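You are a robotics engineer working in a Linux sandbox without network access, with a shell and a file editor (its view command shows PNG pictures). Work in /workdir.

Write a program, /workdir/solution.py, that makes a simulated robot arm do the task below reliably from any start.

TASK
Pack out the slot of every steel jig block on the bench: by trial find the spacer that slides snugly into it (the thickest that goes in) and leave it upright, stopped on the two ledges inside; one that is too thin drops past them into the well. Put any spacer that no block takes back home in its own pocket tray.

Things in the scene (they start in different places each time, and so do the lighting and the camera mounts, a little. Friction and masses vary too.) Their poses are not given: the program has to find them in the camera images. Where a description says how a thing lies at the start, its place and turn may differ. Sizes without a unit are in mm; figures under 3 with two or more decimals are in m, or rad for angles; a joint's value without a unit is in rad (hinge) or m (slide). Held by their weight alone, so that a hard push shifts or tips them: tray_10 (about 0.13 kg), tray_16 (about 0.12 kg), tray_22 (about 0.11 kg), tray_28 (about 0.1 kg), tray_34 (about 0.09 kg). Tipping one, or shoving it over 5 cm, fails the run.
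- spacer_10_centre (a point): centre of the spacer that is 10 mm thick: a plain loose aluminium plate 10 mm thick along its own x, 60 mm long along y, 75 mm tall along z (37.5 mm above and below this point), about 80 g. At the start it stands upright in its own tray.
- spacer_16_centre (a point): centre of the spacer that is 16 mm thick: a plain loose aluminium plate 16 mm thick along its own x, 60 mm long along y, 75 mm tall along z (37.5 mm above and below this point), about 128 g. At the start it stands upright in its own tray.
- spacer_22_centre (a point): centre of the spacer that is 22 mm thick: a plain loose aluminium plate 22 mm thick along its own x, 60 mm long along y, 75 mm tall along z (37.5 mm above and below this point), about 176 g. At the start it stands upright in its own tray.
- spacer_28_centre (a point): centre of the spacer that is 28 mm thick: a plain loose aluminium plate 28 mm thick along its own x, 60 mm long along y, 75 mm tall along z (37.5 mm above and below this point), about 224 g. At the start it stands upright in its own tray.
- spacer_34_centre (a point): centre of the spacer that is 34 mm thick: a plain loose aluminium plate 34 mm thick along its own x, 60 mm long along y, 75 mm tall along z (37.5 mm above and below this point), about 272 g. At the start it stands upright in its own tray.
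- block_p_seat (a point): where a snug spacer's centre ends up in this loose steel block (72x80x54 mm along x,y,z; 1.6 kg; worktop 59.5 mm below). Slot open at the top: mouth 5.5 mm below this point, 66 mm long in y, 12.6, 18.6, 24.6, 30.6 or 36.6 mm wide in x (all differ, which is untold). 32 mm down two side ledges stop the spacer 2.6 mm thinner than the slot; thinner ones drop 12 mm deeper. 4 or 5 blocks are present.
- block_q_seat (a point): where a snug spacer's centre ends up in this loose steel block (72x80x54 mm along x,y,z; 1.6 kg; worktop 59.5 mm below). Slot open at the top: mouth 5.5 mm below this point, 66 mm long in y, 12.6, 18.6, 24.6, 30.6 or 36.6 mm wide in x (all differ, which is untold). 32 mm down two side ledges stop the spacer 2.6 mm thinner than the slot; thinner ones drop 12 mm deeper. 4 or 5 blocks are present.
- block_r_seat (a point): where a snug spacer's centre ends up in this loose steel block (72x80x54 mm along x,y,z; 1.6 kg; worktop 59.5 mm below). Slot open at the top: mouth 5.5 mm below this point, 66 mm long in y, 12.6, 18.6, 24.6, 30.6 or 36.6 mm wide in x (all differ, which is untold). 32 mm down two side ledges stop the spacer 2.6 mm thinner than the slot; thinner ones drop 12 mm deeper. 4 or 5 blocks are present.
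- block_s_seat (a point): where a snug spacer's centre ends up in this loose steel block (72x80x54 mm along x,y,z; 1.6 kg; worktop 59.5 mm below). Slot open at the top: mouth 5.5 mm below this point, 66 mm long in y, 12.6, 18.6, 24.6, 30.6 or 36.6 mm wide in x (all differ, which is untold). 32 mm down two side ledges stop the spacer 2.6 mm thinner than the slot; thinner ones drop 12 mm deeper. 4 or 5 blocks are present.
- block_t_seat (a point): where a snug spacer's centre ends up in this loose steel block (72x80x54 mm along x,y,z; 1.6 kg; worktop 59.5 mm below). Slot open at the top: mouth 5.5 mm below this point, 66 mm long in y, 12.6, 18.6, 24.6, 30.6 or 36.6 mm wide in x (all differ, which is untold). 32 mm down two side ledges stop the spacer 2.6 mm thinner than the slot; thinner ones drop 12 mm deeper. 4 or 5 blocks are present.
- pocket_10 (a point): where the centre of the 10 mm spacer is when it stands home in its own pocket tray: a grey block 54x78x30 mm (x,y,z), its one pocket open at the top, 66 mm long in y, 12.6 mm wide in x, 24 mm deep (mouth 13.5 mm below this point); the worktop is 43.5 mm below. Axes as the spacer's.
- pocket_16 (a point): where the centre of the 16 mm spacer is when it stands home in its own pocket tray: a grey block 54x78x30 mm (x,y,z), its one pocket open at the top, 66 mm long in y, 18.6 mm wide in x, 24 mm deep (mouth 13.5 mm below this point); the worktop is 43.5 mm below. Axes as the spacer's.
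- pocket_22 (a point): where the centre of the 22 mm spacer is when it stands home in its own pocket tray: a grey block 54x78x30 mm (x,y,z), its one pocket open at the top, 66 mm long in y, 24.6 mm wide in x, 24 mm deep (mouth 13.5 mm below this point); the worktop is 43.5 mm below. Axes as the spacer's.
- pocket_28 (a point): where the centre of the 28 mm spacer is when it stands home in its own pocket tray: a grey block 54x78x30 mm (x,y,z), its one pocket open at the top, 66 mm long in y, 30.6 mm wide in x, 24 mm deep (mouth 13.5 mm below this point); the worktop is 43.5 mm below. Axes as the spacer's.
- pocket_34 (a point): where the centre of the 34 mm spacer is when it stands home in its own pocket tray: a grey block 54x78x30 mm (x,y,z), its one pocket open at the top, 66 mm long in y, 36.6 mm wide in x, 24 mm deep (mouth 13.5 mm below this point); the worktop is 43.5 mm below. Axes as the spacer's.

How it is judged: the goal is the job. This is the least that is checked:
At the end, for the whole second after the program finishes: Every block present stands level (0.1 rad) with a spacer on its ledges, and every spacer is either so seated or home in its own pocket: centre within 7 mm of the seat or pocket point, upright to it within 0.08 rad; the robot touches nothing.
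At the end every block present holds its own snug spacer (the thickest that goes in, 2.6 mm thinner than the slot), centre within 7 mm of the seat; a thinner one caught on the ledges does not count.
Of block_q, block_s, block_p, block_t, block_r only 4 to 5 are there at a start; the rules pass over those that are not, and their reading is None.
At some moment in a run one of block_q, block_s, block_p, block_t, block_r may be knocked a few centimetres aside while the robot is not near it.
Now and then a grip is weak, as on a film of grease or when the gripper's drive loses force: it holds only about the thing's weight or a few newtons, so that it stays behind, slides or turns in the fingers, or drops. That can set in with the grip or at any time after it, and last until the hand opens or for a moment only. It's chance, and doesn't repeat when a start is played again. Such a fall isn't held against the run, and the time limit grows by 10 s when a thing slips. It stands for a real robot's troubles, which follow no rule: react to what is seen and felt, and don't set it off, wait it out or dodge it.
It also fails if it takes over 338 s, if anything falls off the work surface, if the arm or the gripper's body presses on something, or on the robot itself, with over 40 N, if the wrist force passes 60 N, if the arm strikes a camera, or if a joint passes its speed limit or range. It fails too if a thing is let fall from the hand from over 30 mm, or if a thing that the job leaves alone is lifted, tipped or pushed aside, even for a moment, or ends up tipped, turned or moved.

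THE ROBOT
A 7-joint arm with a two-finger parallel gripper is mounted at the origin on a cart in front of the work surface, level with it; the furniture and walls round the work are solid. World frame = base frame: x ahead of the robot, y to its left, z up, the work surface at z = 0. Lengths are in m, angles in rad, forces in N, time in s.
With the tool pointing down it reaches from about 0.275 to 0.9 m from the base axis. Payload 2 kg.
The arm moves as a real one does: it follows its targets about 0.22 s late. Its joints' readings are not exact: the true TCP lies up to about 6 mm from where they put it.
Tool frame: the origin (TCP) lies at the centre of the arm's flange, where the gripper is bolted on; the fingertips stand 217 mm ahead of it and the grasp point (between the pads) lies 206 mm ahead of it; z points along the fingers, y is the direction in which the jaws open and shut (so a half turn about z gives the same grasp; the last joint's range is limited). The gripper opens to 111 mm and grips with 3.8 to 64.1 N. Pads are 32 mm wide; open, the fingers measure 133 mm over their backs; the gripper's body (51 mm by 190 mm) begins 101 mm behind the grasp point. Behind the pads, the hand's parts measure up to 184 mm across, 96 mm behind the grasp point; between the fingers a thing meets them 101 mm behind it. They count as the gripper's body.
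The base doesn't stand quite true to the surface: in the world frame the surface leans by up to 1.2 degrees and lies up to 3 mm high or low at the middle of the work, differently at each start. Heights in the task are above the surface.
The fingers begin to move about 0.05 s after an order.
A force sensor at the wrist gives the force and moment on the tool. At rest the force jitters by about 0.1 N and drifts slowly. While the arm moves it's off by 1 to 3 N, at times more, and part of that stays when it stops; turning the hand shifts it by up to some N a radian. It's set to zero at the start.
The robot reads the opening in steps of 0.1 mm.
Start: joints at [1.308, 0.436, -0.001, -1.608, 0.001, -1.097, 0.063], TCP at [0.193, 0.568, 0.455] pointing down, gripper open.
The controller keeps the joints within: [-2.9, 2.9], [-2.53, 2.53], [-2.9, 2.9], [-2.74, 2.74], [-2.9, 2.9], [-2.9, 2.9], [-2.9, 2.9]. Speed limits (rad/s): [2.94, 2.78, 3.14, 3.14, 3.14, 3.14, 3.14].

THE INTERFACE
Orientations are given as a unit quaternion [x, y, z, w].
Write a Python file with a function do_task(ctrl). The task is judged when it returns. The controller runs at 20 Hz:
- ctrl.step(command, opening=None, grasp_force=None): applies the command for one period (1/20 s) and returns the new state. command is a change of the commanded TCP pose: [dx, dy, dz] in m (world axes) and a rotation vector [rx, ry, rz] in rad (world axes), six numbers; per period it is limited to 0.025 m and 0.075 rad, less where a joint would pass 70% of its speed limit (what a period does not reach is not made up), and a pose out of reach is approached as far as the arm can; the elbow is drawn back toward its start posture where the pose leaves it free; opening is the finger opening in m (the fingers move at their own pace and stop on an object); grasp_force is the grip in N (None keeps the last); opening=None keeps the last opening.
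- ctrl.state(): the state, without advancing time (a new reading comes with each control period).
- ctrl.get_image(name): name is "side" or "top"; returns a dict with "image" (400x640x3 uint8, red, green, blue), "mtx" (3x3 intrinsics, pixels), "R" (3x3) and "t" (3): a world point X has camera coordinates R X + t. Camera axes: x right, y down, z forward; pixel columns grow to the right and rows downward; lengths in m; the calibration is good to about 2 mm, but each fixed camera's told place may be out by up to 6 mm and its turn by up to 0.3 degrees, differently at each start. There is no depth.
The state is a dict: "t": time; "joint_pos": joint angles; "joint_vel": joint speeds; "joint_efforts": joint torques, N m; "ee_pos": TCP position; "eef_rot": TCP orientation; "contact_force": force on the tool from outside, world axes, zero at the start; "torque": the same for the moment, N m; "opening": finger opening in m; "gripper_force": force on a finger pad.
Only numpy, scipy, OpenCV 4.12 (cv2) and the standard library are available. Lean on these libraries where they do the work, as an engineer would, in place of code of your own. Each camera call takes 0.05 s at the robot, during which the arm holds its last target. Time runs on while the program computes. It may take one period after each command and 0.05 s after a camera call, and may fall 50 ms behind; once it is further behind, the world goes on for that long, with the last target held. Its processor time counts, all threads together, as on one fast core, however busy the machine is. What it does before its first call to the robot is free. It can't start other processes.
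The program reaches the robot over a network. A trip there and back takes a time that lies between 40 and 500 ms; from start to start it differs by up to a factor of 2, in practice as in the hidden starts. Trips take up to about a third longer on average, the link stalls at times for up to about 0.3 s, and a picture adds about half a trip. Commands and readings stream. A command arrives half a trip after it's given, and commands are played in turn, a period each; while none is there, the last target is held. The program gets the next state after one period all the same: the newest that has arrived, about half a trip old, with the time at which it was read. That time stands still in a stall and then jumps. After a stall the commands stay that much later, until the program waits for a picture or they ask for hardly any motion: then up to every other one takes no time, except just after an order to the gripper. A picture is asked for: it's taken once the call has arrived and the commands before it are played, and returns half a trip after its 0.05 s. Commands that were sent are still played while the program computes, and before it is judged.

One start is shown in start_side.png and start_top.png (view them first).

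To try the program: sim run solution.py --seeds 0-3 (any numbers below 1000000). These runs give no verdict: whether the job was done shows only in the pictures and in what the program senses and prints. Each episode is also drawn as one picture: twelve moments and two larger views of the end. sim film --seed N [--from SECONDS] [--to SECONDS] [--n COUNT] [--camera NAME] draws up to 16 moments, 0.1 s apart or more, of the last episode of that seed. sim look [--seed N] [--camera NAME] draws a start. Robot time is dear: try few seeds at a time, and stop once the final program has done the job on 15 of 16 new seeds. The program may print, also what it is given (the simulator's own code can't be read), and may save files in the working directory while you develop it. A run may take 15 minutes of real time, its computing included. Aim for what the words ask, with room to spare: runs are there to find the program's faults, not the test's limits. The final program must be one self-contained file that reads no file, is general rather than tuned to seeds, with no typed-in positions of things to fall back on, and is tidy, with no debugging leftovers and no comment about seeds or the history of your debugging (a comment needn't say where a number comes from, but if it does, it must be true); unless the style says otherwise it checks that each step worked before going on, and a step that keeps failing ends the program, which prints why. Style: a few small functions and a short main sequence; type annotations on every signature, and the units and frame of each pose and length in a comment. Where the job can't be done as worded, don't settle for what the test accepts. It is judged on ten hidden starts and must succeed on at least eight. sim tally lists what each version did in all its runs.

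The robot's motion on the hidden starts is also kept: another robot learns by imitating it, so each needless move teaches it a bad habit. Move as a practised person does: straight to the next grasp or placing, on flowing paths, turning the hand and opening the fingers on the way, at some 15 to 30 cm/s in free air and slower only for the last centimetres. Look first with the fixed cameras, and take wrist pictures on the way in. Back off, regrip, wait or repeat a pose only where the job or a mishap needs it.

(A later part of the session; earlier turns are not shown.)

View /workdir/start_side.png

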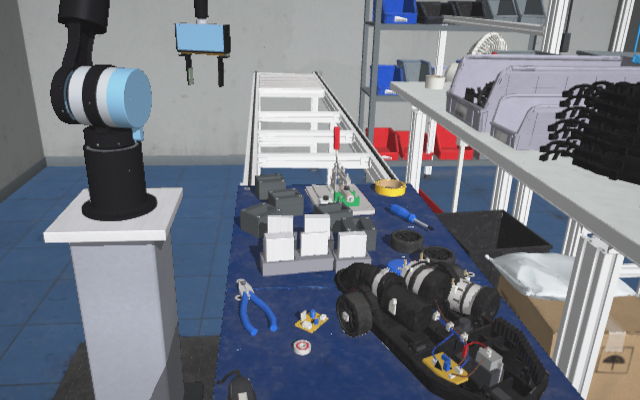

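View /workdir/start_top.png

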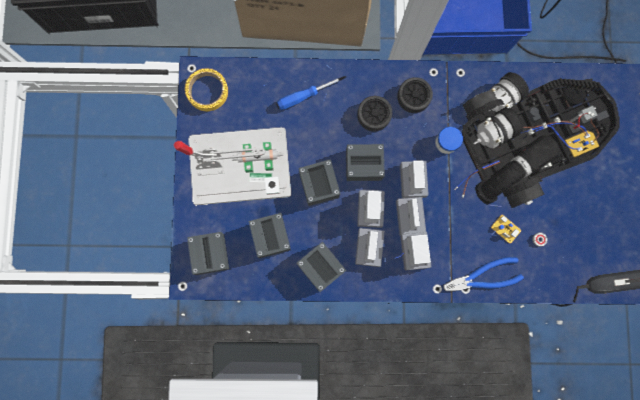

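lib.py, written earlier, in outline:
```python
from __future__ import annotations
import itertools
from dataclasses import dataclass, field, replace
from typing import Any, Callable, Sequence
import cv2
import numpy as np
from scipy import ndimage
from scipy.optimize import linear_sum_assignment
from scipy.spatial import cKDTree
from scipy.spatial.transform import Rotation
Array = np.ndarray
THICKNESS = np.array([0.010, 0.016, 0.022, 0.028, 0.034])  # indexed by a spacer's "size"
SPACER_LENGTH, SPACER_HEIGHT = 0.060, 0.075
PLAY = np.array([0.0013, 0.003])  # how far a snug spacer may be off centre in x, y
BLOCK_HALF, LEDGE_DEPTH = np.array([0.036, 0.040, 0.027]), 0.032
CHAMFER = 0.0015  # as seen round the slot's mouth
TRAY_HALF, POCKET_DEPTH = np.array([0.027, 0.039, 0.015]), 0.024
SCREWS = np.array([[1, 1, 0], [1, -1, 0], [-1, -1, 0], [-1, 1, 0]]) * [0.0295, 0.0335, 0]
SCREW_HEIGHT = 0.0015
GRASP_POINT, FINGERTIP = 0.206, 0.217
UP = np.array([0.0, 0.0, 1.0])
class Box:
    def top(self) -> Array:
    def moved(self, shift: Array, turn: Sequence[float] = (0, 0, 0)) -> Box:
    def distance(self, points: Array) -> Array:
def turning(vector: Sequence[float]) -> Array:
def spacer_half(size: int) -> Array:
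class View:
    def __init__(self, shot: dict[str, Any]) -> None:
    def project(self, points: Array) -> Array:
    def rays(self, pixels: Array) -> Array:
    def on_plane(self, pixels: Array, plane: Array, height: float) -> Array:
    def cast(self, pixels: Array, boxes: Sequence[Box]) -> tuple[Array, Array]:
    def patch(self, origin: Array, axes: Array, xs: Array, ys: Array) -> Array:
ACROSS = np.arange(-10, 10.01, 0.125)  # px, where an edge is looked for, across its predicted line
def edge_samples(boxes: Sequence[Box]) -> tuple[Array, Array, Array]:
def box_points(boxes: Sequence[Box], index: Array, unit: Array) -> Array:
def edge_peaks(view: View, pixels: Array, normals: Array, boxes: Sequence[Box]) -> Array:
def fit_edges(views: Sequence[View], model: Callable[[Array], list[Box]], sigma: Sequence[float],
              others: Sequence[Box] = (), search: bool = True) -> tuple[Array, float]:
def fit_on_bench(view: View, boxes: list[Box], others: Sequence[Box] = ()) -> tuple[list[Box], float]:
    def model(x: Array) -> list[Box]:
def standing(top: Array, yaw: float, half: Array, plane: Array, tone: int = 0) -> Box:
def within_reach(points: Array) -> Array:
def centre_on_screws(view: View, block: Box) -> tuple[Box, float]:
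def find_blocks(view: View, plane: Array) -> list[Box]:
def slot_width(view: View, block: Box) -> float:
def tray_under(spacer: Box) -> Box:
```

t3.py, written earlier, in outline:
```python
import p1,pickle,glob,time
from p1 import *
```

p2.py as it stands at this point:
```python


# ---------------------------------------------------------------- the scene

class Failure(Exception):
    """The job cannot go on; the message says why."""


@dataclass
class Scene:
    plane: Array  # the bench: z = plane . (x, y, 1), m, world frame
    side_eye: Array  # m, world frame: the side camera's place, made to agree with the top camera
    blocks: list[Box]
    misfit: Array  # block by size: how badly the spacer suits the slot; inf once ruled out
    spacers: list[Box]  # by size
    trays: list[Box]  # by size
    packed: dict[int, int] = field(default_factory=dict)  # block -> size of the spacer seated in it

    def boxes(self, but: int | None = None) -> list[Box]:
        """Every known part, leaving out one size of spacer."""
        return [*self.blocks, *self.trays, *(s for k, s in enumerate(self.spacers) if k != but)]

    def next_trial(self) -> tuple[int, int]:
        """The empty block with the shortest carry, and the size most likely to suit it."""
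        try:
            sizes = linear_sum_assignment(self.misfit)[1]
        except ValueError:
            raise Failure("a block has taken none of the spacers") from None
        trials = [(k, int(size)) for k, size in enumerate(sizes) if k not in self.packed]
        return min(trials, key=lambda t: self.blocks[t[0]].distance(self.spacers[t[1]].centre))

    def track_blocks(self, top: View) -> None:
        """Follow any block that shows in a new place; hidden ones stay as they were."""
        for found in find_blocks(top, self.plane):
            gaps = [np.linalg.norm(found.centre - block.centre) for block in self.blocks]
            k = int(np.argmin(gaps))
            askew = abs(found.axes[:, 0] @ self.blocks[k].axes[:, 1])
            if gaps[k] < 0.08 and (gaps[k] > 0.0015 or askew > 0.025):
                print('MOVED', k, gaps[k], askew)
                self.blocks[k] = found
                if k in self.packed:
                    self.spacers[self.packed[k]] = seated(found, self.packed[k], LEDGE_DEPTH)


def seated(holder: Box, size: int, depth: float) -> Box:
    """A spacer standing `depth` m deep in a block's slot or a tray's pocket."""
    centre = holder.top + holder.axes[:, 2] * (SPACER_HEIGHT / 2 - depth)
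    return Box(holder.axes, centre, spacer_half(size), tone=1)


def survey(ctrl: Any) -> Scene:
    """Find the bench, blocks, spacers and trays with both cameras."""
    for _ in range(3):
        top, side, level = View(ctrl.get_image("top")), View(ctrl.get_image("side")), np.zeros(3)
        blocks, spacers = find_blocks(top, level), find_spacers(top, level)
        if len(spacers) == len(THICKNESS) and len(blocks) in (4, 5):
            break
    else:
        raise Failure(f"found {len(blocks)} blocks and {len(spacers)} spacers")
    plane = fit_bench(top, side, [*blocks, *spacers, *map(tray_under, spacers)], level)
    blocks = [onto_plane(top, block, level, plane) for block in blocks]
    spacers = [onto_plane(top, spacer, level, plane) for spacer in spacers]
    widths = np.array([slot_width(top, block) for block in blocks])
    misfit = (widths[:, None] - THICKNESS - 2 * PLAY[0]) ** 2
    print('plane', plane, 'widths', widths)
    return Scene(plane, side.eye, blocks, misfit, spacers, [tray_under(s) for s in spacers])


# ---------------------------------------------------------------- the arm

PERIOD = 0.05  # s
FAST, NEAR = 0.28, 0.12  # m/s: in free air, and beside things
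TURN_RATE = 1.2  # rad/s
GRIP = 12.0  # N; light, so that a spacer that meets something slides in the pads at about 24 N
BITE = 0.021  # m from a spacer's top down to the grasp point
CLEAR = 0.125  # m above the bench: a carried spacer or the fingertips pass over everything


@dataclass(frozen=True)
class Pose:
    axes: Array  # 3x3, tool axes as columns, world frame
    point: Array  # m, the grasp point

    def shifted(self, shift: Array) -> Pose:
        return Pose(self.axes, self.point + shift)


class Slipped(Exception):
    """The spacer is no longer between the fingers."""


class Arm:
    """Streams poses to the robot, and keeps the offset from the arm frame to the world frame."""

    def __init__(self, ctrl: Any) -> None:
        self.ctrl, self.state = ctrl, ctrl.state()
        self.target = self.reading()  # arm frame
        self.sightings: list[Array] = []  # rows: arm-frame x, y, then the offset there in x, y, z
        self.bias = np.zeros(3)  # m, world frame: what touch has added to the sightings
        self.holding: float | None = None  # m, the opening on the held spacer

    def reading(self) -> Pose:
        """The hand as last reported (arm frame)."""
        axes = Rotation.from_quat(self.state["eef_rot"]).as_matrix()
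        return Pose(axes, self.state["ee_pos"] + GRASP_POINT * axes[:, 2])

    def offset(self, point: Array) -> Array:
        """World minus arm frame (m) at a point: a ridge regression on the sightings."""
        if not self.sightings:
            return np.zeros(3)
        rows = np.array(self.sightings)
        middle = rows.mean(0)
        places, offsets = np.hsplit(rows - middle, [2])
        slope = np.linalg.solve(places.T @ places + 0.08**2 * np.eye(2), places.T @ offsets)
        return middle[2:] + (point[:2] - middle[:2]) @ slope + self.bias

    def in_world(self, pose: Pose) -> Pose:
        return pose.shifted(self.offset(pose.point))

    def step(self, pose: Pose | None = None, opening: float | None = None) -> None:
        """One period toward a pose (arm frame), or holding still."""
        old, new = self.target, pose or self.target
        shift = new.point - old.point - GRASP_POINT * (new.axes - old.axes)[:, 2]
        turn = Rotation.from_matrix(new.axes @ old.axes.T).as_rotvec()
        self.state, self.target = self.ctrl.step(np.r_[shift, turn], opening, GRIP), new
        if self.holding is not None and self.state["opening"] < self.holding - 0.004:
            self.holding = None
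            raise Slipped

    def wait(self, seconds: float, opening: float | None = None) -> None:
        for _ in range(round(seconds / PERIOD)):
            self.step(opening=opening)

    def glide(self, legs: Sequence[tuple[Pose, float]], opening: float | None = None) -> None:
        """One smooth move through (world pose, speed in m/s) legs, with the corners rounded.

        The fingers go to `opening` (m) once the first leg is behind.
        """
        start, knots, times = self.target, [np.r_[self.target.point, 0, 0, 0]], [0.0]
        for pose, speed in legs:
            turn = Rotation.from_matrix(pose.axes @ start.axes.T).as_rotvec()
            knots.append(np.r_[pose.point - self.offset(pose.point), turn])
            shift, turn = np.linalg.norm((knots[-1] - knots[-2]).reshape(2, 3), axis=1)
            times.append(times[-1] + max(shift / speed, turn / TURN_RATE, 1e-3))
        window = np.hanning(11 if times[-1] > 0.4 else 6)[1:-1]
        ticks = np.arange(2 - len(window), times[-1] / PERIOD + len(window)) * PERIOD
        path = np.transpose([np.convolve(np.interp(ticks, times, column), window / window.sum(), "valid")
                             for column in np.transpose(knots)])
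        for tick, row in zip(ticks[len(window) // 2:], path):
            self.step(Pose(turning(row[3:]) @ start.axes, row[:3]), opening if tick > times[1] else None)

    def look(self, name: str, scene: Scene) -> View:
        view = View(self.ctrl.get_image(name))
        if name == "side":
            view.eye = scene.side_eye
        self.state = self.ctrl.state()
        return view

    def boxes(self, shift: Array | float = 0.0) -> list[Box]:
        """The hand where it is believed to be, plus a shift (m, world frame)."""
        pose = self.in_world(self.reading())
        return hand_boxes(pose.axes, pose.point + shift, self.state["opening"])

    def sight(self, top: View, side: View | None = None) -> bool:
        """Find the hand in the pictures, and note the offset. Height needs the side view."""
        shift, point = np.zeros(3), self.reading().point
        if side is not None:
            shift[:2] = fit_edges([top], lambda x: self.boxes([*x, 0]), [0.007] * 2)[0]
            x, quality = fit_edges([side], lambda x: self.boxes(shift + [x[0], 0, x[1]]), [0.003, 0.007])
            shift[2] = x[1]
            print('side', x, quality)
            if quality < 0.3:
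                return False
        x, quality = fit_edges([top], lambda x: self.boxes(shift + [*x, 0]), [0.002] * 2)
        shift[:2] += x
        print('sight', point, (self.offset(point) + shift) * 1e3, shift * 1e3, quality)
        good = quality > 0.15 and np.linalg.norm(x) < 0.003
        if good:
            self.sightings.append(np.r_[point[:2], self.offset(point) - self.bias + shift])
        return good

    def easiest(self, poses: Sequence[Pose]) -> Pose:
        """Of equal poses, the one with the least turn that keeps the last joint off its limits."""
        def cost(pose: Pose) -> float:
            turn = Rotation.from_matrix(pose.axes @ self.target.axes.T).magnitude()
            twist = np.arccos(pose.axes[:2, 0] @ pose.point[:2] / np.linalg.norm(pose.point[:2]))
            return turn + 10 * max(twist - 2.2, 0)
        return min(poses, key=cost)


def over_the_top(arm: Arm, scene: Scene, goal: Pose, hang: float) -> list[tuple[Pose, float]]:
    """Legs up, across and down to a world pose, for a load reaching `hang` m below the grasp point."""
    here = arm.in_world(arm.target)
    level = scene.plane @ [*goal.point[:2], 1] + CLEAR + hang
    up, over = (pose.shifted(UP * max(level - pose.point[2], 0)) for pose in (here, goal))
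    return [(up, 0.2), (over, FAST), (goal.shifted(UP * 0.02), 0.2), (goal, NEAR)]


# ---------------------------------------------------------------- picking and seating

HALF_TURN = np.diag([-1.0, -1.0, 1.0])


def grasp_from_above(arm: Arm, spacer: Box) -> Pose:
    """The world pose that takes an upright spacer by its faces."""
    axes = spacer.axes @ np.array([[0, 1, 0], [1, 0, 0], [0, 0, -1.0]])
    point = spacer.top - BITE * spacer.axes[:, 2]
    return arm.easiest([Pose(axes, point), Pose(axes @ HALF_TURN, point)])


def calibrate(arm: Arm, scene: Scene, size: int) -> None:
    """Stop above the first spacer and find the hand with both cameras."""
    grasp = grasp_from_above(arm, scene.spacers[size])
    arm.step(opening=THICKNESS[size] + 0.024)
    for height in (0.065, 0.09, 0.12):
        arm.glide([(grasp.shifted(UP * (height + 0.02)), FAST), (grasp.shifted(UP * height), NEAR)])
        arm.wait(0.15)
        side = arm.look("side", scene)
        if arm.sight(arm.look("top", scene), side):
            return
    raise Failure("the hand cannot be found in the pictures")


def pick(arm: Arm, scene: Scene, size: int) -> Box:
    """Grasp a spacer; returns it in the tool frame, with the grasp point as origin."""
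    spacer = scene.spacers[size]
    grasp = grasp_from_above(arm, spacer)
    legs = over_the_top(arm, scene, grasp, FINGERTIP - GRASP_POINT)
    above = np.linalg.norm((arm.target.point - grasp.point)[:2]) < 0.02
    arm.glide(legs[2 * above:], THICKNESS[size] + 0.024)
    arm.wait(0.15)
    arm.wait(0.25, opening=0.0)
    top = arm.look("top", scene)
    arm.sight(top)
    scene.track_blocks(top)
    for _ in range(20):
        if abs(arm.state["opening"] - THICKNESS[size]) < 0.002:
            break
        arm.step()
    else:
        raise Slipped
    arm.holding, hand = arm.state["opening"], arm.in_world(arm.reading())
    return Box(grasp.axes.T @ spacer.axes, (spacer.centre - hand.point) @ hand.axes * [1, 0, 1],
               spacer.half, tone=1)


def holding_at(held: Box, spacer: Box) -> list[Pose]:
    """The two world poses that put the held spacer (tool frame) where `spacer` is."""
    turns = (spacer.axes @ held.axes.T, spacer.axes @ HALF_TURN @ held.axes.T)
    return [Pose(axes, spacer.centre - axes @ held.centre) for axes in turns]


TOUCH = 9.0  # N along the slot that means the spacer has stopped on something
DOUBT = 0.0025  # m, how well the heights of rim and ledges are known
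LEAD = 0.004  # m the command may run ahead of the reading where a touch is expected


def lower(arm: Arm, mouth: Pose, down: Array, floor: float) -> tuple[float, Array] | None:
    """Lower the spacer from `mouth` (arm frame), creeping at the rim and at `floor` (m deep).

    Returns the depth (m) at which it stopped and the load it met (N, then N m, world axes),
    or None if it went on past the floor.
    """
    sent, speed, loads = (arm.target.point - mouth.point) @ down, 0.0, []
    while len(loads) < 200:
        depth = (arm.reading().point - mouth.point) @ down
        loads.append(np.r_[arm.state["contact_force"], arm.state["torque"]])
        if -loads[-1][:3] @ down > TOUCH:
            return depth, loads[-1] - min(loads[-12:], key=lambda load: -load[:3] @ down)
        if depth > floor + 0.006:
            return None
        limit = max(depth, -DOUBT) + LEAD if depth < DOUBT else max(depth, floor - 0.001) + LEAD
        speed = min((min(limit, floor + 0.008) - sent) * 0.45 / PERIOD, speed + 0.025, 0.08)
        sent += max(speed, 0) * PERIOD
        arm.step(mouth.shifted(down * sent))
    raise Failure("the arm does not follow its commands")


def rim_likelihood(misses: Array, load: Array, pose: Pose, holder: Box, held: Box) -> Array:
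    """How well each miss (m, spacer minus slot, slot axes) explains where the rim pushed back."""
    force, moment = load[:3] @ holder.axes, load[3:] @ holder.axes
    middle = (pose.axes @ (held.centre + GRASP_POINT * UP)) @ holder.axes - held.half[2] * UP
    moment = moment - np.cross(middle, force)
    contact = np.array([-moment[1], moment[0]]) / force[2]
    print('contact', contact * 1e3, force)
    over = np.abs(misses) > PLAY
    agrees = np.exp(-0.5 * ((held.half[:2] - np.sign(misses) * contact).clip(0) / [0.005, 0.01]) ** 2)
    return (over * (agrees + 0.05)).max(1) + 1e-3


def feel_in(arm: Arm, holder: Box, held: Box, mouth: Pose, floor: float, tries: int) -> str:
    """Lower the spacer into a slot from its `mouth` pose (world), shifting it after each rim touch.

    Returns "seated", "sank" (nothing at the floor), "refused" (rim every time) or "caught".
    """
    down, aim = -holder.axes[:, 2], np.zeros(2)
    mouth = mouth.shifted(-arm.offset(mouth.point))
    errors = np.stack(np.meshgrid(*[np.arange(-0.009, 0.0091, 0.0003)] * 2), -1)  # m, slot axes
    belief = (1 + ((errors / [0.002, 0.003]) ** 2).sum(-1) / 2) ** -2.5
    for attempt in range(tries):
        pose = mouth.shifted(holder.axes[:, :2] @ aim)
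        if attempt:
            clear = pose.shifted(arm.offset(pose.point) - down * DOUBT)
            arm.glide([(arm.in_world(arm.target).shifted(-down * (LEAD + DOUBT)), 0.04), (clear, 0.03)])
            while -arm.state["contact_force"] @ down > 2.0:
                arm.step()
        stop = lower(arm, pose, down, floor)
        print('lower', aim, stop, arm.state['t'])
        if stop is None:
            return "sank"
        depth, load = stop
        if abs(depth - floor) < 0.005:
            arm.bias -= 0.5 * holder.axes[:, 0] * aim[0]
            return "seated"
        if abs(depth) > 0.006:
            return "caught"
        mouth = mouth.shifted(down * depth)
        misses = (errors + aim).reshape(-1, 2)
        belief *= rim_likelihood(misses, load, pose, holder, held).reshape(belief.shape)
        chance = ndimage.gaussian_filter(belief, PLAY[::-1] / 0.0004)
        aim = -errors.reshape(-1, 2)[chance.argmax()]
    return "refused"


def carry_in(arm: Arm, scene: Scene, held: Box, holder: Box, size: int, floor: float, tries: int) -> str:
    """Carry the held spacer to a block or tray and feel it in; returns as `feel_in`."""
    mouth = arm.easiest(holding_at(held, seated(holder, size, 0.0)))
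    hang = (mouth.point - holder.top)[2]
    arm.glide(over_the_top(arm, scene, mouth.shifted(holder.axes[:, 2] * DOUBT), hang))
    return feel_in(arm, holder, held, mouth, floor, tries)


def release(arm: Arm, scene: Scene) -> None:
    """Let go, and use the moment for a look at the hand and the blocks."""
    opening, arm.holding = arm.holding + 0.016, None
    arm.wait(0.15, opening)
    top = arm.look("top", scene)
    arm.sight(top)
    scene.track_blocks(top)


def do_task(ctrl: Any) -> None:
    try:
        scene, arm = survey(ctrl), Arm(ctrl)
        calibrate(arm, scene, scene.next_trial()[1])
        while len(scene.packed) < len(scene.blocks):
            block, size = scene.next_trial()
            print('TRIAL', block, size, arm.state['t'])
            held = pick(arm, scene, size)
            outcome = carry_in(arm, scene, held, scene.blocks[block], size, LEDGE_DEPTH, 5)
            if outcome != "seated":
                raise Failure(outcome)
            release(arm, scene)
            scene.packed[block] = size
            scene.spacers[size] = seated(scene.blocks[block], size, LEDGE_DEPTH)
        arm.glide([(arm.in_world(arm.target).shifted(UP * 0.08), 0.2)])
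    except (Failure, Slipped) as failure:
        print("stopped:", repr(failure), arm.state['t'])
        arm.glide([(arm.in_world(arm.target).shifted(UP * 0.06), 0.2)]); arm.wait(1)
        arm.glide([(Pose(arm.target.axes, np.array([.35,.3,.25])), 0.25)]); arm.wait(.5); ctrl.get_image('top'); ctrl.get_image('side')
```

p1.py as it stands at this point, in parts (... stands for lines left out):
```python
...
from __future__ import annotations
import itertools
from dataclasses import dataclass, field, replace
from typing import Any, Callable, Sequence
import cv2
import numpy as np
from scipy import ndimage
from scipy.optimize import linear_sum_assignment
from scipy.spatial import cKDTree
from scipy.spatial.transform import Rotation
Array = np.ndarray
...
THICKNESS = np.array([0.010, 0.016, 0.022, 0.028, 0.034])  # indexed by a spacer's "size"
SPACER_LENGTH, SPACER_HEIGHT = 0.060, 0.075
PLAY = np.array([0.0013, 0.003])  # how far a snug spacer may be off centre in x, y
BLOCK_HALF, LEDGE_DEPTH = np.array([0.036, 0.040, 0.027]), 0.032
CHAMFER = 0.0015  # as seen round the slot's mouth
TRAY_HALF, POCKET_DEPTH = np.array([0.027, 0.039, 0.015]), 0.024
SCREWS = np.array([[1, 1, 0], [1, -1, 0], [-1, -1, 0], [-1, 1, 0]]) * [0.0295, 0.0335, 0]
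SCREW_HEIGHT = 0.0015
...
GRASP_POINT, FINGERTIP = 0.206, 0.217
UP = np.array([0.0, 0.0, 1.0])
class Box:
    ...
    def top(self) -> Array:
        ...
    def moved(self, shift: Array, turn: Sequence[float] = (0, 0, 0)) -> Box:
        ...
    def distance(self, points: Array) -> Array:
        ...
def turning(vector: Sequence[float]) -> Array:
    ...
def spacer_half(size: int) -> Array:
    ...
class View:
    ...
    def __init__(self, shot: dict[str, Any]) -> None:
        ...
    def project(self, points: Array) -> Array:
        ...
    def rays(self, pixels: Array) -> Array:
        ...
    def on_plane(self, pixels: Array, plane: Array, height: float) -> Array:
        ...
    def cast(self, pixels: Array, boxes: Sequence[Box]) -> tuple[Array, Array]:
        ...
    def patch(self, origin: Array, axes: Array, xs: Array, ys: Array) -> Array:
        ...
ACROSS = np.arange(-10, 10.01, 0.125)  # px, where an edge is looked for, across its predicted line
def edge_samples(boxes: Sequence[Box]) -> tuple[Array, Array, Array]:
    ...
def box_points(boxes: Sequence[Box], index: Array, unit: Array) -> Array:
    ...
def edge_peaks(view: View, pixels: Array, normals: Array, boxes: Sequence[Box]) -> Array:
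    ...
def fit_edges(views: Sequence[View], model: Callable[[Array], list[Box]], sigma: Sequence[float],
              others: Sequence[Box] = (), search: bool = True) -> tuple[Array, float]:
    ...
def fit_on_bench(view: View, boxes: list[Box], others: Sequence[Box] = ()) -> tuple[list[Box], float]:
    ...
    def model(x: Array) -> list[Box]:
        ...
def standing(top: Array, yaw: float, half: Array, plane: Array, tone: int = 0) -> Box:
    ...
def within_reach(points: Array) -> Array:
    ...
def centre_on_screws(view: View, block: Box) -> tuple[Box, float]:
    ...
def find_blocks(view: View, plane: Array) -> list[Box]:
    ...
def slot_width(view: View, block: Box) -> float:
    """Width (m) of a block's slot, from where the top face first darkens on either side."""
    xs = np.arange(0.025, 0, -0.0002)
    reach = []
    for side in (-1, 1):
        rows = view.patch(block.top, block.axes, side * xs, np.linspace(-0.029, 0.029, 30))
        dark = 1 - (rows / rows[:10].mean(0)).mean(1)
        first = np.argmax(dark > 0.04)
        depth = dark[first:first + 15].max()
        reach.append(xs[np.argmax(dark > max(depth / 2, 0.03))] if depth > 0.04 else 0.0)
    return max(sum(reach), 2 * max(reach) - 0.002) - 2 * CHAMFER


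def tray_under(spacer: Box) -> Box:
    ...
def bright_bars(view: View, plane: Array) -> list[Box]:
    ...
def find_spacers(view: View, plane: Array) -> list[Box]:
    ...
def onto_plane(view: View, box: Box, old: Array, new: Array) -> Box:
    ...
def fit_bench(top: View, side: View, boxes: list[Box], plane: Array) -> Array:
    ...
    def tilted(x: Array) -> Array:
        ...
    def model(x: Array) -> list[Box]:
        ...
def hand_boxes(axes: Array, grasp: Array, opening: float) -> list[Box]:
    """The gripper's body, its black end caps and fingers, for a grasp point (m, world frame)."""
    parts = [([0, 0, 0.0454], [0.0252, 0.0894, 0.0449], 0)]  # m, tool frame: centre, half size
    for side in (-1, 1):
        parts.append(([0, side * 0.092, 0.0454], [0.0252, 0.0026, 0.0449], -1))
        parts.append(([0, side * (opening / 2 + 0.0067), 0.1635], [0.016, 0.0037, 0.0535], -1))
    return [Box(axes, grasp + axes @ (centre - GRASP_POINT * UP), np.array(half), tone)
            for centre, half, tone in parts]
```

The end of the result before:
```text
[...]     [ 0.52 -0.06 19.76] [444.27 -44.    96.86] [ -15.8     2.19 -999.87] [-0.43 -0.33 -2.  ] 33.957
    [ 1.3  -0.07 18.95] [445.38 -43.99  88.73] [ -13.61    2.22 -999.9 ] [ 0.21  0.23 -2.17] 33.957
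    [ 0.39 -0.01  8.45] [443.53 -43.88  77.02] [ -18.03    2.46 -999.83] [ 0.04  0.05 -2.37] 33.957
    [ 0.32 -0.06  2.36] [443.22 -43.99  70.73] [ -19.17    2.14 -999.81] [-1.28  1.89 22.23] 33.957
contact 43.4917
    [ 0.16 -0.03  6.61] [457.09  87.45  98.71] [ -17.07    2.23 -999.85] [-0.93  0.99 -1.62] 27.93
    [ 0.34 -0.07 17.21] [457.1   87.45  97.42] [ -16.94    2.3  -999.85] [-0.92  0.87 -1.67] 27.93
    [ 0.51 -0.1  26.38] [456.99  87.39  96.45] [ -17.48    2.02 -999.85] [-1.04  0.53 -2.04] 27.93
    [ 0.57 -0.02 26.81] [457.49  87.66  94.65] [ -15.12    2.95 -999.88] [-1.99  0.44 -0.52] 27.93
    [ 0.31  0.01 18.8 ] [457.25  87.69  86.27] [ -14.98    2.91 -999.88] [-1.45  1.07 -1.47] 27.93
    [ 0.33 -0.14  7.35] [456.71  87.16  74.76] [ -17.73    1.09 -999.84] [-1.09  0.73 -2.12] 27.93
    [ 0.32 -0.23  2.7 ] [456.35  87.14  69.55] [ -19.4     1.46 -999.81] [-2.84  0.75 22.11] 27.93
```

```bash
cd /workdir; cat > t6.py <<'E'
from lib import *
import pickle,sys
from t3 import overlay
np.set_printoptions(linewidth=200,suppress=True,precision=2)
class C:
    def __init__(s,p): s.p=list(p)
    def get_image(s,n): return s.p.pop(0)[1]
def rd(s):
    R=Rotation.from_quat(s['eef_rot']).as_matrix(); return R,s['ee_pos']+.206*R[:,2]
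def ana(sc,side,top,s):
    side=View(side); side.eye=sc.side_eye; top=View(top); R,p=rd(s)
    d=np.r_[fit_edges([top],lambda x:hand_boxes(R,p+[*x,0.002],s['opening']),[.007]*2)[0],.002]
    H=lambda x:hand_boxes(R,p+d+[x[0],0,x[1]],s['opening'])
    print(p*1e3,'top',d*1e3,'side fingers',fit_edges([side],lambda x:H(x)[2::2],[.003,.003],H([0,0])[:1])[0]*1e3,'body',fit_edges([side],lambda x:[H(x)[i] for i in(0,1,3)],[.003,.003])[0]*1e3)
for f in ['data/r22428.pkl','data/r22592.pkl']:
    log,pics=pickle.load(open(f,'rb')); sc=survey(C(pics))
    ana(sc,pics[2][1],pics[3][1],pics[3][2])
for f in ['data/e1.pkl','data/e2.pkl']:
    log,pics=pickle.load(open(f,'rb')); sc=survey(C([(0,pics[0]['top']),(0,pics[0]['side'])]))
    for p in pics[1:]: ana(sc,p['side'],p['top'],p['s'])
E
python3 t6.py
```

```text
plane [-0.    0.01  0.  ] widths [0.03 0.04 0.01 0.02]
[ 439.16 -162.13  126.55] top [ 4.68 -0.27  2.  ] side fingers [ 0.97 -1.19] body [0.44 2.68]
plane [-0.02  0.    0.  ] widths [0.03 0.03 0.02 0.04 0.01]
[ 409.64 -265.66  120.82] top [-3.06  6.22  2.  ] side fingers [ 0.58 -1.48] body [-0.68 -0.16]
plane [-0.    0.01  0.  ] widths [0.03 0.04 0.01 0.02]
[ 525.84 -170.21  160.38] top [ 4.82 -0.86  2.  ] side fingers [0.47 0.77] body [0.26 0.61]
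[ 525.86 -170.22   62.37] top [ 5.28 -0.91  2.  ] side fingers [0.26 1.39] body [0.37 0.73]
[ 525.83 -170.2    62.31] top [ 5.24 -0.9   2.  ] side fingers [0.3  1.25] body [0.37 0.69]
[ 526.2  -170.3   180.49] top [ 4.63 -0.79  2.  ] side fingers [0.34 1.3 ] body [0.31 0.66]
[444.84  92.84 122.35] top [6.14 0.53 2.  ] side fingers [-0.07  2.7 ] body [-0.53  0.76]
[445.28  91.99 112.77] top [6.15 0.44 2.  ] side fingers [0.06 2.01] body [-0.43  0.92]
[455.74  93.94 112.37] top [6.03 0.22 2.  ] side fingers [0.31 2.13] body [-0.49  1.09]
[458.27  95.08 190.9 ] top [5.86 0.2  2.  ] side fingers [0.17 0.86] body [-0.53  0.86]
[ 566.55 -375.03  160.33] top [ 4.04 -1.6   2.  ] side fingers [0.49 1.42] body [0.51 1.2 ]
[ 566.43 -374.99   62.26] top [ 3.97 -1.92  2.  ] side fingers [0.98 1.67] body [0.66 1.37]
[ 566.56 -375.08   62.31] top [ 4.28 -2.11  2.  ] side fingers [0.12 1.57] body [0.6  1.35]
[ 566.59 -375.09  180.21] top [ 3.87 -1.64  2.  ] side fingers [0.27 1.27] body [0.75 1.08]
[431.88 -34.   122.36] top [ 5.48 -0.09  2.  ] side fingers [0.49 1.09] body [0.14 0.38]
[431.78 -34.02  97.23] top [ 5.65 -0.1   2.  ] side fingers [0.43 1.29] body [-0.    0.47]
plane [-0.02  0.    0.  ] widths [0.03 0.03 0.02 0.04 0.01]
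[420.33  80.31 140.16] top [-2.9   6.43  2.  ] side fingers [ 1.01 -1.68] body [ 0.72 -3.11]
[420.06  79.93 140.09] top [-2.23  6.08  2.  ] side fingers [ 0.86 -2.71] body [ 0.01 -2.96]
[420.16 -50.01 125.13] top [-2.69  6.64  2.  ] side fingers [ 1.21 -2.78] body [ 0.33 -3.18]
[ 420.09 -180.06  125.17] top [-2.45  6.46  2.  ] side fingers [ 0.03 -3.36] body [-0.21 -2.85]
[ 500.03 -150.16  125.22] top [-2.99  5.69  2.  ] side fingers [ 1.32 -2.23] body [ 0.69 -2.28]
[ 640.21 -150.07  125.23] top [-3.15  5.88  2.  ] side fingers [ 2.35 -1.76] body [ 1.8  -1.59]
[ 640.16 -249.79  124.98] top [-2.85  5.95  2.  ] side fingers [ 1.9  -2.52] body [ 0.65 -1.04]
[ 640.06 -249.87  125.2 ] top [-3.19  5.45  2.  ] side fingers [ 2.45 -1.56] body [ 1.39 -1.41]
[ 550.32 -349.71  125.35] top [-3.11  5.85  2.  ] side fingers [1.28 1.9 ] body [ 0.66 -1.48]
[ 420.2  -349.86  124.97] top [-2.39  5.89  2.  ] side fingers [-0.91 -3.02] body [-0.92 -2.42]
[ 420.25 -349.75  125.06] top [-2.38  6.92  2.  ] side fingers [-0.2  -5.18] body [-0.27 -3.08]
[ 499.86 -199.46  124.73] top [-3.22  5.85  2.  ] side fingers [ 1.1  -3.91] body [ 0.82 -3.36]
[ 500.1  -200.01  125.01] top [-3.17  5.39  2.  ] side fingers [ 1.37 -1.64] body [ 0.62 -2.19]
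[ 521.   -378.04   72.2 ] top [-3.04  5.82  2.  ] side fingers [ 0.74 -3.36] body [ 0.42 -1.29]
```

```bash
cd /workdir; python3 - <<'E'
s=open('p2.py').read()
s=s.replace('''        self.bias = np.zeros(3)  # m, world frame: what touch has added to the sightings
''','''        self.bias = np.zeros(3)  # m, world frame: the fingertips' offset beyond the body's
        self.bias_cov = np.diag([1.0, 1.0, 0.0]) * 0.0012**2
''')
a=s.index("    def boxes(self, shift");b=s.index("    def easiest")
s=s[:a]+'''    def settle(self) -> None:
        """Wait until the arm has nearly caught up with its commands."""
        for _ in range(20):
            if np.linalg.norm(self.reading().point - self.target.point) < 0.003:
                return
            self.step()

    def boxes(self, shift: Array | float = 0.0) -> list[Box]:
        """The hand where it has been sighted, plus a shift (m, world frame)."""
        pose = self.in_world(self.reading())
        return hand_boxes(pose.axes, pose.point - self.bias + shift, self.state["opening"])

    def sight(self, top: View, guess: Array | float = 0.0) -> bool:
        """Find the hand from above, near a guessed shift (m, world frame), and note the offset."""
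        point = self.reading().point
        x, quality = fit_edges([top], lambda x: self.boxes(np.append(x, 0) + guess), [0.002] * 2)
        good = quality > 0.15 and np.linalg.norm(x) < 0.003
        print('sight', point, (self.offset(point) - self.bias + guess + np.append(x, 0)) * 1e3, x * 1e3, quality)
        if good:
            offset = self.offset(point) - self.bias + guess + np.append(x, 0)
            self.sightings.append(np.r_[point[:2], offset])
        return good

    def learn(self, direction: Array, excess: float, noise: float) -> None:
        """Kalman step: the fingertips lay `excess` +- `noise` m further along a world direction."""
        spread = self.bias_cov @ direction
        gain = spread / (direction @ spread + noise**2)
        self.bias, self.bias_cov = self.bias + gain * excess, self.bias_cov - np.outer(gain, spread)
        print('learn', direction, excess * 1e3, noise * 1e3, self.bias * 1e3)

'''+s[b:]
a=s.index("def calibrate");b=s.index("def pick")
s=s[:a]+'''def find_hand(arm: Arm, scene: Scene, below: Box) -> bool:
    """Measure the arm's offset with both cameras, the fingers just above a known part."""
    top, side = arm.look("top", scene), arm.look("side", scene)
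    shift = np.append(fit_edges([top], lambda x: arm.boxes([*x, 0]), [0.007] * 2)[0], 0)
    x, quality = fit_edges([side], lambda x: arm.boxes(shift + [x[0], 0, x[1]]), [0.003, 0.007])
    if quality < 0.3 or not arm.sight(top, shift + x[1] * UP):
        return False
    fingers = fit_edges([side], lambda x: arm.boxes(side.right * x)[3:], [0.002], search=False)[0]
    part = fit_edges([side], lambda x: [box.moved(side.right * x) for box in (below, tray_under(below))],
                     [0.002], scene.boxes(), search=False)[0]
    arm.learn(side.right, (fingers - part)[0], 0.0007)
    return True


def calibrate(arm: Arm, scene: Scene, size: int) -> None:
    """Go to the first spacer and stop just above it for the cameras to find the hand."""
    grasp = grasp_from_above(arm, scene.spacers[size])
    arm.step(opening=THICKNESS[size] + 0.024)
    for height in (0.06, 0.085, 0.11):
        arm.glide([(grasp.shifted(UP * (height + 0.02)), FAST), (grasp.shifted(UP * height), NEAR)])
        arm.settle()
        if find_hand(arm, scene, scene.spacers[size]):
            return
    raise Failure("the hand cannot be found in the pictures")


'''+s[b:]
s=s.replace('''    belief = (1 + ((errors / [0.002, 0.003]) ** 2).sum(-1) / 2) ** -2.5
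''','''    spread = np.sqrt(holder.axes[:, 0] @ arm.bias_cov @ holder.axes[:, 0] + 0.0007**2)
    belief = (1 + ((errors / [spread, 0.0018]) ** 2).sum(-1) / 4) ** -3
''')
s=s.replace('''            arm.bias -= 0.5 * holder.axes[:, 0] * aim[0]
''','''            arm.learn(holder.axes[:, 0], -aim[0], 0.001)
''')
s=s.replace("arm.wait(0.15, opening)","arm.wait(0.3, opening)")
open('p2.py','w').write(s)
s=open('p1.py').read()
a=s.index("    for side in (-1, 1):\n        parts");b=s.index("    return [Box(axes, grasp")
s=s[:a]+'''    parts += [([0, side * 0.092, 0.0454], [0.0252, 0.0026, 0.0449], -1) for side in (-1, 1)]
    parts += [([0, side * (opening / 2 + 0.0067), 0.1635], [0.016, 0.0037, 0.0535], -1)
              for side in (-1, 1)]
'''+s[b:]
open('p1.py','w').write(s)
E
cat p1.py p2.py wrap.py > dev.py; sim run dev.py --seeds 2-7 | grep -v drawn
```

```text
seed 2: ran (35.51 s, 0.15 s of it while the program computed)
  peaks (forces smoothed over 0.04 s; joint_speed as a share of its limit): {'wrist_N': 22.98, 'joint_speed': 0.42}
  printed:
    plane [0.0091 0.0186 0.0012] widths [0.0124 0.0298 0.0362 0.018  0.0254]
    sight [ 0.4359 -0.249   0.121 ] [5.1813 0.8019 6.3876] [-0.4325  0.7197] 0.38117452057022133
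    learn [ 0.9913 -0.131  -0.0145] 0.792646455221591 0.7 [ 0.5863 -0.0775  0.    ]
    TRIAL 4 2 4.7333
    sight [ 0.43   -0.2502  0.0545] [5.4065 0.3764 6.3876] [ 0.2251 -0.4255] 0.31954198324240357
    lower [0. 0.] (np.float64(0.027305696776814915), array([-0.9213,  1.2681, 19.2989,  0.2866, -0.1826, -0.0129])) 9.5083
    learn [-0.0716  0.9973  0.0179] -0.0 1.0 [ 0.5863 -0.0775  0.    ]
    sight [ 0.4712 -0.1552  0.0699] [5.402  0.5287 6.3876] [ 0.114  -0.0717] 0.4007367977963902
    TRIAL 2 4 10.05
    sight [ 0.4996 -0.38    0.0539] [ 5.2205 -0.1539  6.3876] [-0.0316 -0.7747] 0.3594394752921557
    lower [0. 0.] (np.float64(0.03365599478128369), array([-1.2938,  1.3269, 14.2073,  0.2368,  0.4796, -0.0202])) 16.7917
    learn [-0.9767 -0.2144 -0.0129] -0.0 1.0 [ 0.5863 -0.0775  0.    ]
    sight [ 0.6298 -0.2768  0.068 ] [ 5.6489 -0.0621  6.3876] [ 0.3533 -0.056 ] 0.39439721505459474
    TRIAL 3 1 17.3417
    sight [ 0.516  -0.2531  0.0562] [5.581  0.3377 6.3876] [0.1675 0.0701] 0.41315255503500425
    lower [0. 0.] (np.float64(0.03266308186110119), array([-2.8362,  1.8926, 23.6823,  0.6134,  0.5537,  0.0161])) 24.3083
    learn [0.317  0.9482 0.0206] -0.0 1.0 [ 0.5863 -0.0775  0.    ]
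    sight [ 0.4523 -0.0332  0.0727] [5.9066 0.7248 6.3876] [ 0.3828 -0.2194] 0.3754829906149875
    TRIAL 0 0 24.7583
    sight [ 0.4129 -0.3849  0.0531] [4.8712 0.0511 6.3876] [-0.1963 -0.2056] 0.34025793462897663
    stopped: Slipped() 28.5333
    log data/r24695.pkl
seed 3: ran (45.48 s, 0.15 s of it while the program computed)
  peaks (forces smoothed over 0.04 s; joint_speed as a share of its limit): {'wrist_N': 26.62, 'joint_speed': 0.49}
  printed:
    plane [ 0.0192 -0.003  -0.0167] widths [0.019  0.0254 0.0318 0.013  0.0376]
    sight [ 0.4221 -0.3948  0.1129] [ 1.4694 -5.7752  2.9024] [-0.0741  0.8878] 0.2874125597530165
    learn [ 0.9903 -0.1311  0.0457] -0.8198498964197906 0.7 [-0.6067  0.0803  0.    ]
    TRIAL 1 2 5.0583
    sight [ 0.4205 -0.3897  0.0501] [ 1.5384 -6.7111  2.9024] [ 0.0689 -0.9359] 0.30367627158102944
    lower [0. 0.] (np.float64(0.03203510832234802), array([-2.4339,  4.1253, 25.2427,  0.8577,  0.7142,  0.0022])) 10.55
    learn [-0.9998 -0.0005 -0.0192] -0.0 1.0 [-0.6067  0.0803  0.    ]
    sight [ 0.6487 -0.2696  0.0665] [ 2.6617 -5.4575  2.9024] [1.1565 0.8042] 0.45021441847355004
    TRIAL 4 4 11.0667
    sight [ 0.4759 -0.2765  0.0507] [ 1.9715 -5.6105  2.9024] [0.0135 0.3554] 0.3508602370088085
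    lower [0. 0.] (np.float64(-0.0021480369367109383), array([-5.1062, -1.8253, 26.2501, -0.1118,  0.8787, -0.0087])) 17.3167
    contact [-14.1998 -12.4233] [ 4.8387  1.1774 26.3377]
    lower [0.0018 0.    ] (np.float64(0.03370345294149742), array([-0.7429,  0.6238, 15.9782,  0.0313,  0.3025,  0.0243])) 19.725
    learn [-0.9881 -0.153  -0.0185] -1.8000000000000012 1.0 [-0.2157  0.5049  0.    ]
    sight [ 0.4258 -0.0295  0.0625] [ 1.6234 -4.4266  2.9024] [-0.6528  0.7845] 0.6067878312614721
    TRIAL 3 0 20.3583
    sight [ 0.5889 -0.3866  0.0539] [ 2.5325 -5.9745  2.9024] [0.2424 0.0777] 0.3162742025449096
    lower [0. 0.] (np.float64(-0.0032014976219381297), array([-3.2441, -0.6988, 22.4245, -0.2409,  0.4373, -0.0213])) 26.25
    contact [-12.9474  -3.4146] [ 2.3311  1.7512 22.4804]
    lower [0.0018 0.    ] (np.float64(0.03333960013138815), array([-1.4991,  2.2123, 19.2531,  0.4755,  0.1883,  0.0077])) 27.95
    learn [-0.929   0.3695 -0.0189] -1.8000000000000012 1.0 [ 0.0353 -0.114   0.    ]
    sight [ 0.4124 -0.1534  0.0653] [ 1.5982 -4.7195  2.9024] [0.0122 0.3775] 0.7238760733597089
    TRIAL 2 3 28.3917
    sight [ 0.5073 -0.3955  0.0517] [ 2.3404 -6.4309  2.9024] [ 0.3337 -0.3098] 0.3363221470772324
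    lower [0. 0.] (np.float64(0.030894484516740237), array([-2.8138,  3.4207, 27.3618,  1.0922,  0.6063, -0.0058])) 35.1667
    learn [-0.1752  0.9845 -0.0063] -0.0 1.0 [ 0.0353 -0.114   0.    ]
    sight [ 0.6768 -0.1496  0.0669] [ 2.8801 -4.8759  2.9024] [ 0.0684 -0.0251] 0.42896372301258545
    TRIAL 0 1 35.625
    sight [ 0.3909 -0.2662  0.0503] [ 2.4043 -6.0015  2.9024] [ 0.8937 -0.43  ] 0.3777434102202354
    MOVED 4 0.04611176310297294 0.0074697088858952905
    stopped: Slipped() 39.1417
    log data/r24677.pkl
seed 4: ran (35.95 s, 0.29 s of it while the program computed)
  peaks (forces smoothed over 0.04 s; joint_speed as a share of its limit): {'wrist_N': 21.29, 'joint_speed': 0.45}
  printed:
    plane [-0.0086  0.0049  0.0068] widths [0.037  0.02   0.0306 0.0124]
    sight [ 0.4168 -0.2853  0.1228] [-5.3572  1.855   2.8073] [-0.2667  0.1946] 0.37162617459273783
    learn [ 0.9912 -0.1319  0.0091] 0.45842265513321206 0.7 [ 0.3391 -0.0451  0.    ]
    TRIAL 3 0 5.175
    sight [ 0.4217 -0.287   0.0604] [-5.271   1.6377  2.8073] [ 0.0863 -0.2174] 0.3428430405413033
    lower [0. 0.] (np.float64(0.03428383095284568), array([-1.5975,  1.4443, 10.993 ,  0.2155,  0.3352, -0.0131])) 10.3333
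    learn [ 0.7126  0.7016 -0.0027] -0.0 1.0 [ 0.3391 -0.0451  0.    ]
    sight [ 0.5993 -0.1841  0.0703] [-4.7597  0.7406  2.8073] [ 0.5496 -0.9936] 0.4226306100522186
    TRIAL 0 4 10.825
    sight [ 0.5266 -0.3711  0.0595] [-6.001   1.0325  2.8073] [-0.8364 -0.4403] 0.36663763291527934
    lower [0. 0.] (np.float64(0.032549847554949635), array([-1.5987,  3.5761, 27.3526,  0.8435,  0.4833, -0.0374])) 17.475
    learn [-0.569   0.8223  0.0089] -0.0 1.0 [ 0.3391 -0.0451  0.    ]
    sight [ 0.4546 -0.1783  0.0742] [-4.7635  1.224   2.8073] [ 0.0774 -0.2679] 0.3823750485928613
    TRIAL 1 1 18.0083
    sight [ 0.5019 -0.2844  0.0601] [-5.1781  1.5828  2.8073] [0.1739 0.3454] 0.3926224959891047
    lower [0. 0.] (np.float64(0.03291637842779411), array([-2.5836,  1.239 , 13.5753,  0.1996,  0.4311, -0.0106])) 24.5417
    learn [0.0418 0.9991 0.0045] -0.0 1.0 [ 0.3391 -0.0451  0.    ]
    sight [ 0.4257 -0.0207  0.0754] [-3.3907  0.9571  2.8073] [ 0.6149 -0.4164] 0.43020851242713776
    TRIAL 2 3 25.025
    sight [ 0.4468 -0.3796  0.0605] [-6.1512  1.7571  2.8073] [-0.2532  0.0744] 0.3789936817600386
    stopped: Slipped() 28.8667
    log data/r24574.pkl
seed 5: ran (47.44 s, 0.12 s of it while the program computed)
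  peaks (forces smoothed over 0.04 s; joint_speed as a share of its limit): {'wrist_N': 25.88, 'joint_speed': 0.47}
  printed:
    plane [0.0021 0.0246 0.006 ] widths [0.019  0.0252 0.0308 0.0364 0.012 ]
    sight [ 0.3935 -0.244   0.1218] [-0.3728  1.7342  6.7297] [-0.4215  1.0057] 0.3666736163691447
    learn [ 0.9935 -0.1113 -0.0215] 0.05602478685694668 0.7 [ 0.0415 -0.0047  0.    ]
    TRIAL 2 3 5.0417
    sight [ 0.3938 -0.2456  0.0549] [-0.4877  0.4777  6.7297] [-0.1149 -1.2565] 0.3514545458694576
    lower [0. 0.] (np.float64(0.001714507803484409), array([-1.8437,  1.9811, 14.9628,  0.5016,  0.5096, -0.0192])) 9.4917
    contact [-7.7735  0.53  ] [ 1.9579  2.2294 14.9133]
    lower [0.0021 0.    ] (np.float64(0.032199566423868266), array([-3.364 , -0.0867, 19.9749,  0.0018,  0.6452, -0.0556])) 11.8917
    learn [0.1916 0.9812 0.0246] -2.100000000000001 1.0 [-0.1219 -1.233   0.    ]
    sight [ 0.5305 -0.1702  0.069 ] [-0.7311 -0.0557  6.7297] [-0.3016 -1.1695] 0.4011633830625559
    TRIAL 4 0 12.4833
    sight [ 0.4833 -0.2583  0.0559] [-0.6677  0.5297  6.7297] [-0.1085 -0.0731] 0.38806931621401913
    lower [0. 0.] (np.float64(0.033795253385531535), array([-1.4553,  1.22  , 12.2147,  0.216 ,  0.3404, -0.0117])) 19.1333
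    learn [-0.8772 -0.4799 -0.0136] -0.0 1.0 [-0.1219 -1.233   0.    ]
    sight [ 0.6596 -0.2102  0.0687] [-1.2188 -0.5285  6.7297] [-0.3333 -0.1235] 0.3927181719370862
    TRIAL 3 4 19.7167
    sight [ 0.4907 -0.3772  0.0528] [-1.9016  0.4289  6.7297] [-1.189  -0.3136] 0.3490141851454424
    lower [0. 0.] (np.float64(0.03273745728467489), array([-0.2498,  1.9906, 24.2544,  0.5902,  0.3091,  0.1616])) 26.9583
    learn [-0.9929  0.1186  0.0009] -0.0 1.0 [-0.1219 -1.233   0.    ]
    sight [ 0.4236 -0.1451  0.0714] [ 0.1815 -0.7502  6.7297] [ 0.2895 -1.4923] 0.6625012667889468
    TRIAL 0 1 27.45
    sight [ 0.4102 -0.383   0.0516] [-1.3511  0.9608  6.7297] [ 0.0004 -0.1901] 0.3177319584373904
    lower [0. 0.] (np.float64(0.03402794173419642), array([-2.9738,  0.953 , 19.3212,  0.4187,  0.7758,  0.0404])) 35.5833
    learn [-0.9774  0.2115  0.0032] -0.0 1.0 [-0.1219 -1.233   0.    ]
    sight [ 0.4541 -0.0375  0.071 ] [ 0.4522 -1.4105  6.7297] [-0.0879 -1.024 ] 0.5804640926993052
    TRIAL 1 2 36.15
    sight [ 0.5739 -0.3832  0.0517] [-1.7745  0.8056  6.7297] [0.1626 0.111 ] 0.32638344358236765
    lower [0. 0.] (np.float64(0.03354743241903555), array([-1.7587,  0.007 , 11.19  , -0.0718,  0.5669, -0.0071])) 44.6167
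    learn [0.3056 0.9518 0.0241] -0.0 1.0 [-0.1219 -1.233   0.    ]
    sight [0.4529 0.0807 0.0743] [ 0.4469 -1.0018  6.7297] [-0.69    0.5969] 0.49979809794411323
    log data/r24624.pkl
seed 6: ran (21.97 s, 0.1 s of it while the program computed)
  peaks (forces smoothed over 0.04 s; joint_speed as a share of its limit): {'wrist_N': 23.61, 'joint_speed': 0.33}
  printed:
    plane [-0.0138  0.003   0.0144] widths [0.0308 0.0196 0.0376 0.025 ]
    sight [ 0.6241 -0.2925  0.1252] [ 1.5332 -0.8193  7.7198] [-1.7888  1.3793] 0.40661425046524574
    learn [ 0.9914 -0.1304 -0.0088] -0.31869257930181094 0.7 [-0.2358  0.031   0.    ]
    TRIAL 3 2 5.3167
    sight [ 0.6225 -0.2917  0.0569] [ 1.5657 -1.7054  7.7198] [ 0.0326 -0.8861] 0.3707744384149611
    lower [0. 0.] (np.float64(-0.0009881443482979055), array([-1.9285,  1.7702, 24.3688,  0.4444,  0.2789, -0.0196])) 9.8833
    contact [-12.8076  -0.0674] [ 2.4582 -1.5781 24.3343]
    lower [0.0018 0.    ] (np.float64(0.0034201969699748924), array([ 0.7224,  2.7856,  8.9995,  0.4611, -0.0514, -0.0053])) 11.225
    contact [ 8.1159 31.0172] [-0.2786 -2.8621  9.0002]
    lower [ 0.0018 -0.0045] (np.float64(0.005453796540662819), array([-0.7533,  4.2379, 11.2804,  0.8385,  0.2619, -0.0299])) 12.775
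    contact [-0.44   24.1287] [ 1.3826 -4.143  11.256 ]
    lower [ 0.0024 -0.009 ] (np.float64(0.023631024394653023), array([-1.3082, -1.7858, 25.2734, -0.3138,  0.54  , -0.0352])) 15.875
    stopped: Failure('caught') 15.875
    log data/r24903.pkl
seed 7: ran (18.65 s, 0.14 s of it while the program computed)
  peaks (forces smoothed over 0.04 s; joint_speed as a share of its limit): {'wrist_N': 2.16, 'joint_speed': 0.4}
  printed:
    plane [ 0.0092  0.0157 -0.0005] widths [0.0122 0.0192 0.037  0.0244 0.0312]
    sight [ 0.5861 -0.3769  0.1196] [2.8031 1.2092 6.267 ] [-1.3732  1.4906] 0.33432528663245425
    learn [ 0.9924 -0.1203  0.0272] 0.8367971841287222 0.7 [ 0.6199 -0.0752  0.    ]
    TRIAL 0 0 5.65
    sight [ 0.5827 -0.3779  0.053 ] [2.7224 0.3247 6.267 ] [-0.0807 -0.8844] 0.3058032708614605
    lower [0. 0.] None 11.7167
    stopped: Failure('sank') 11.7167
    log data/r24967.pkl
6 run
```

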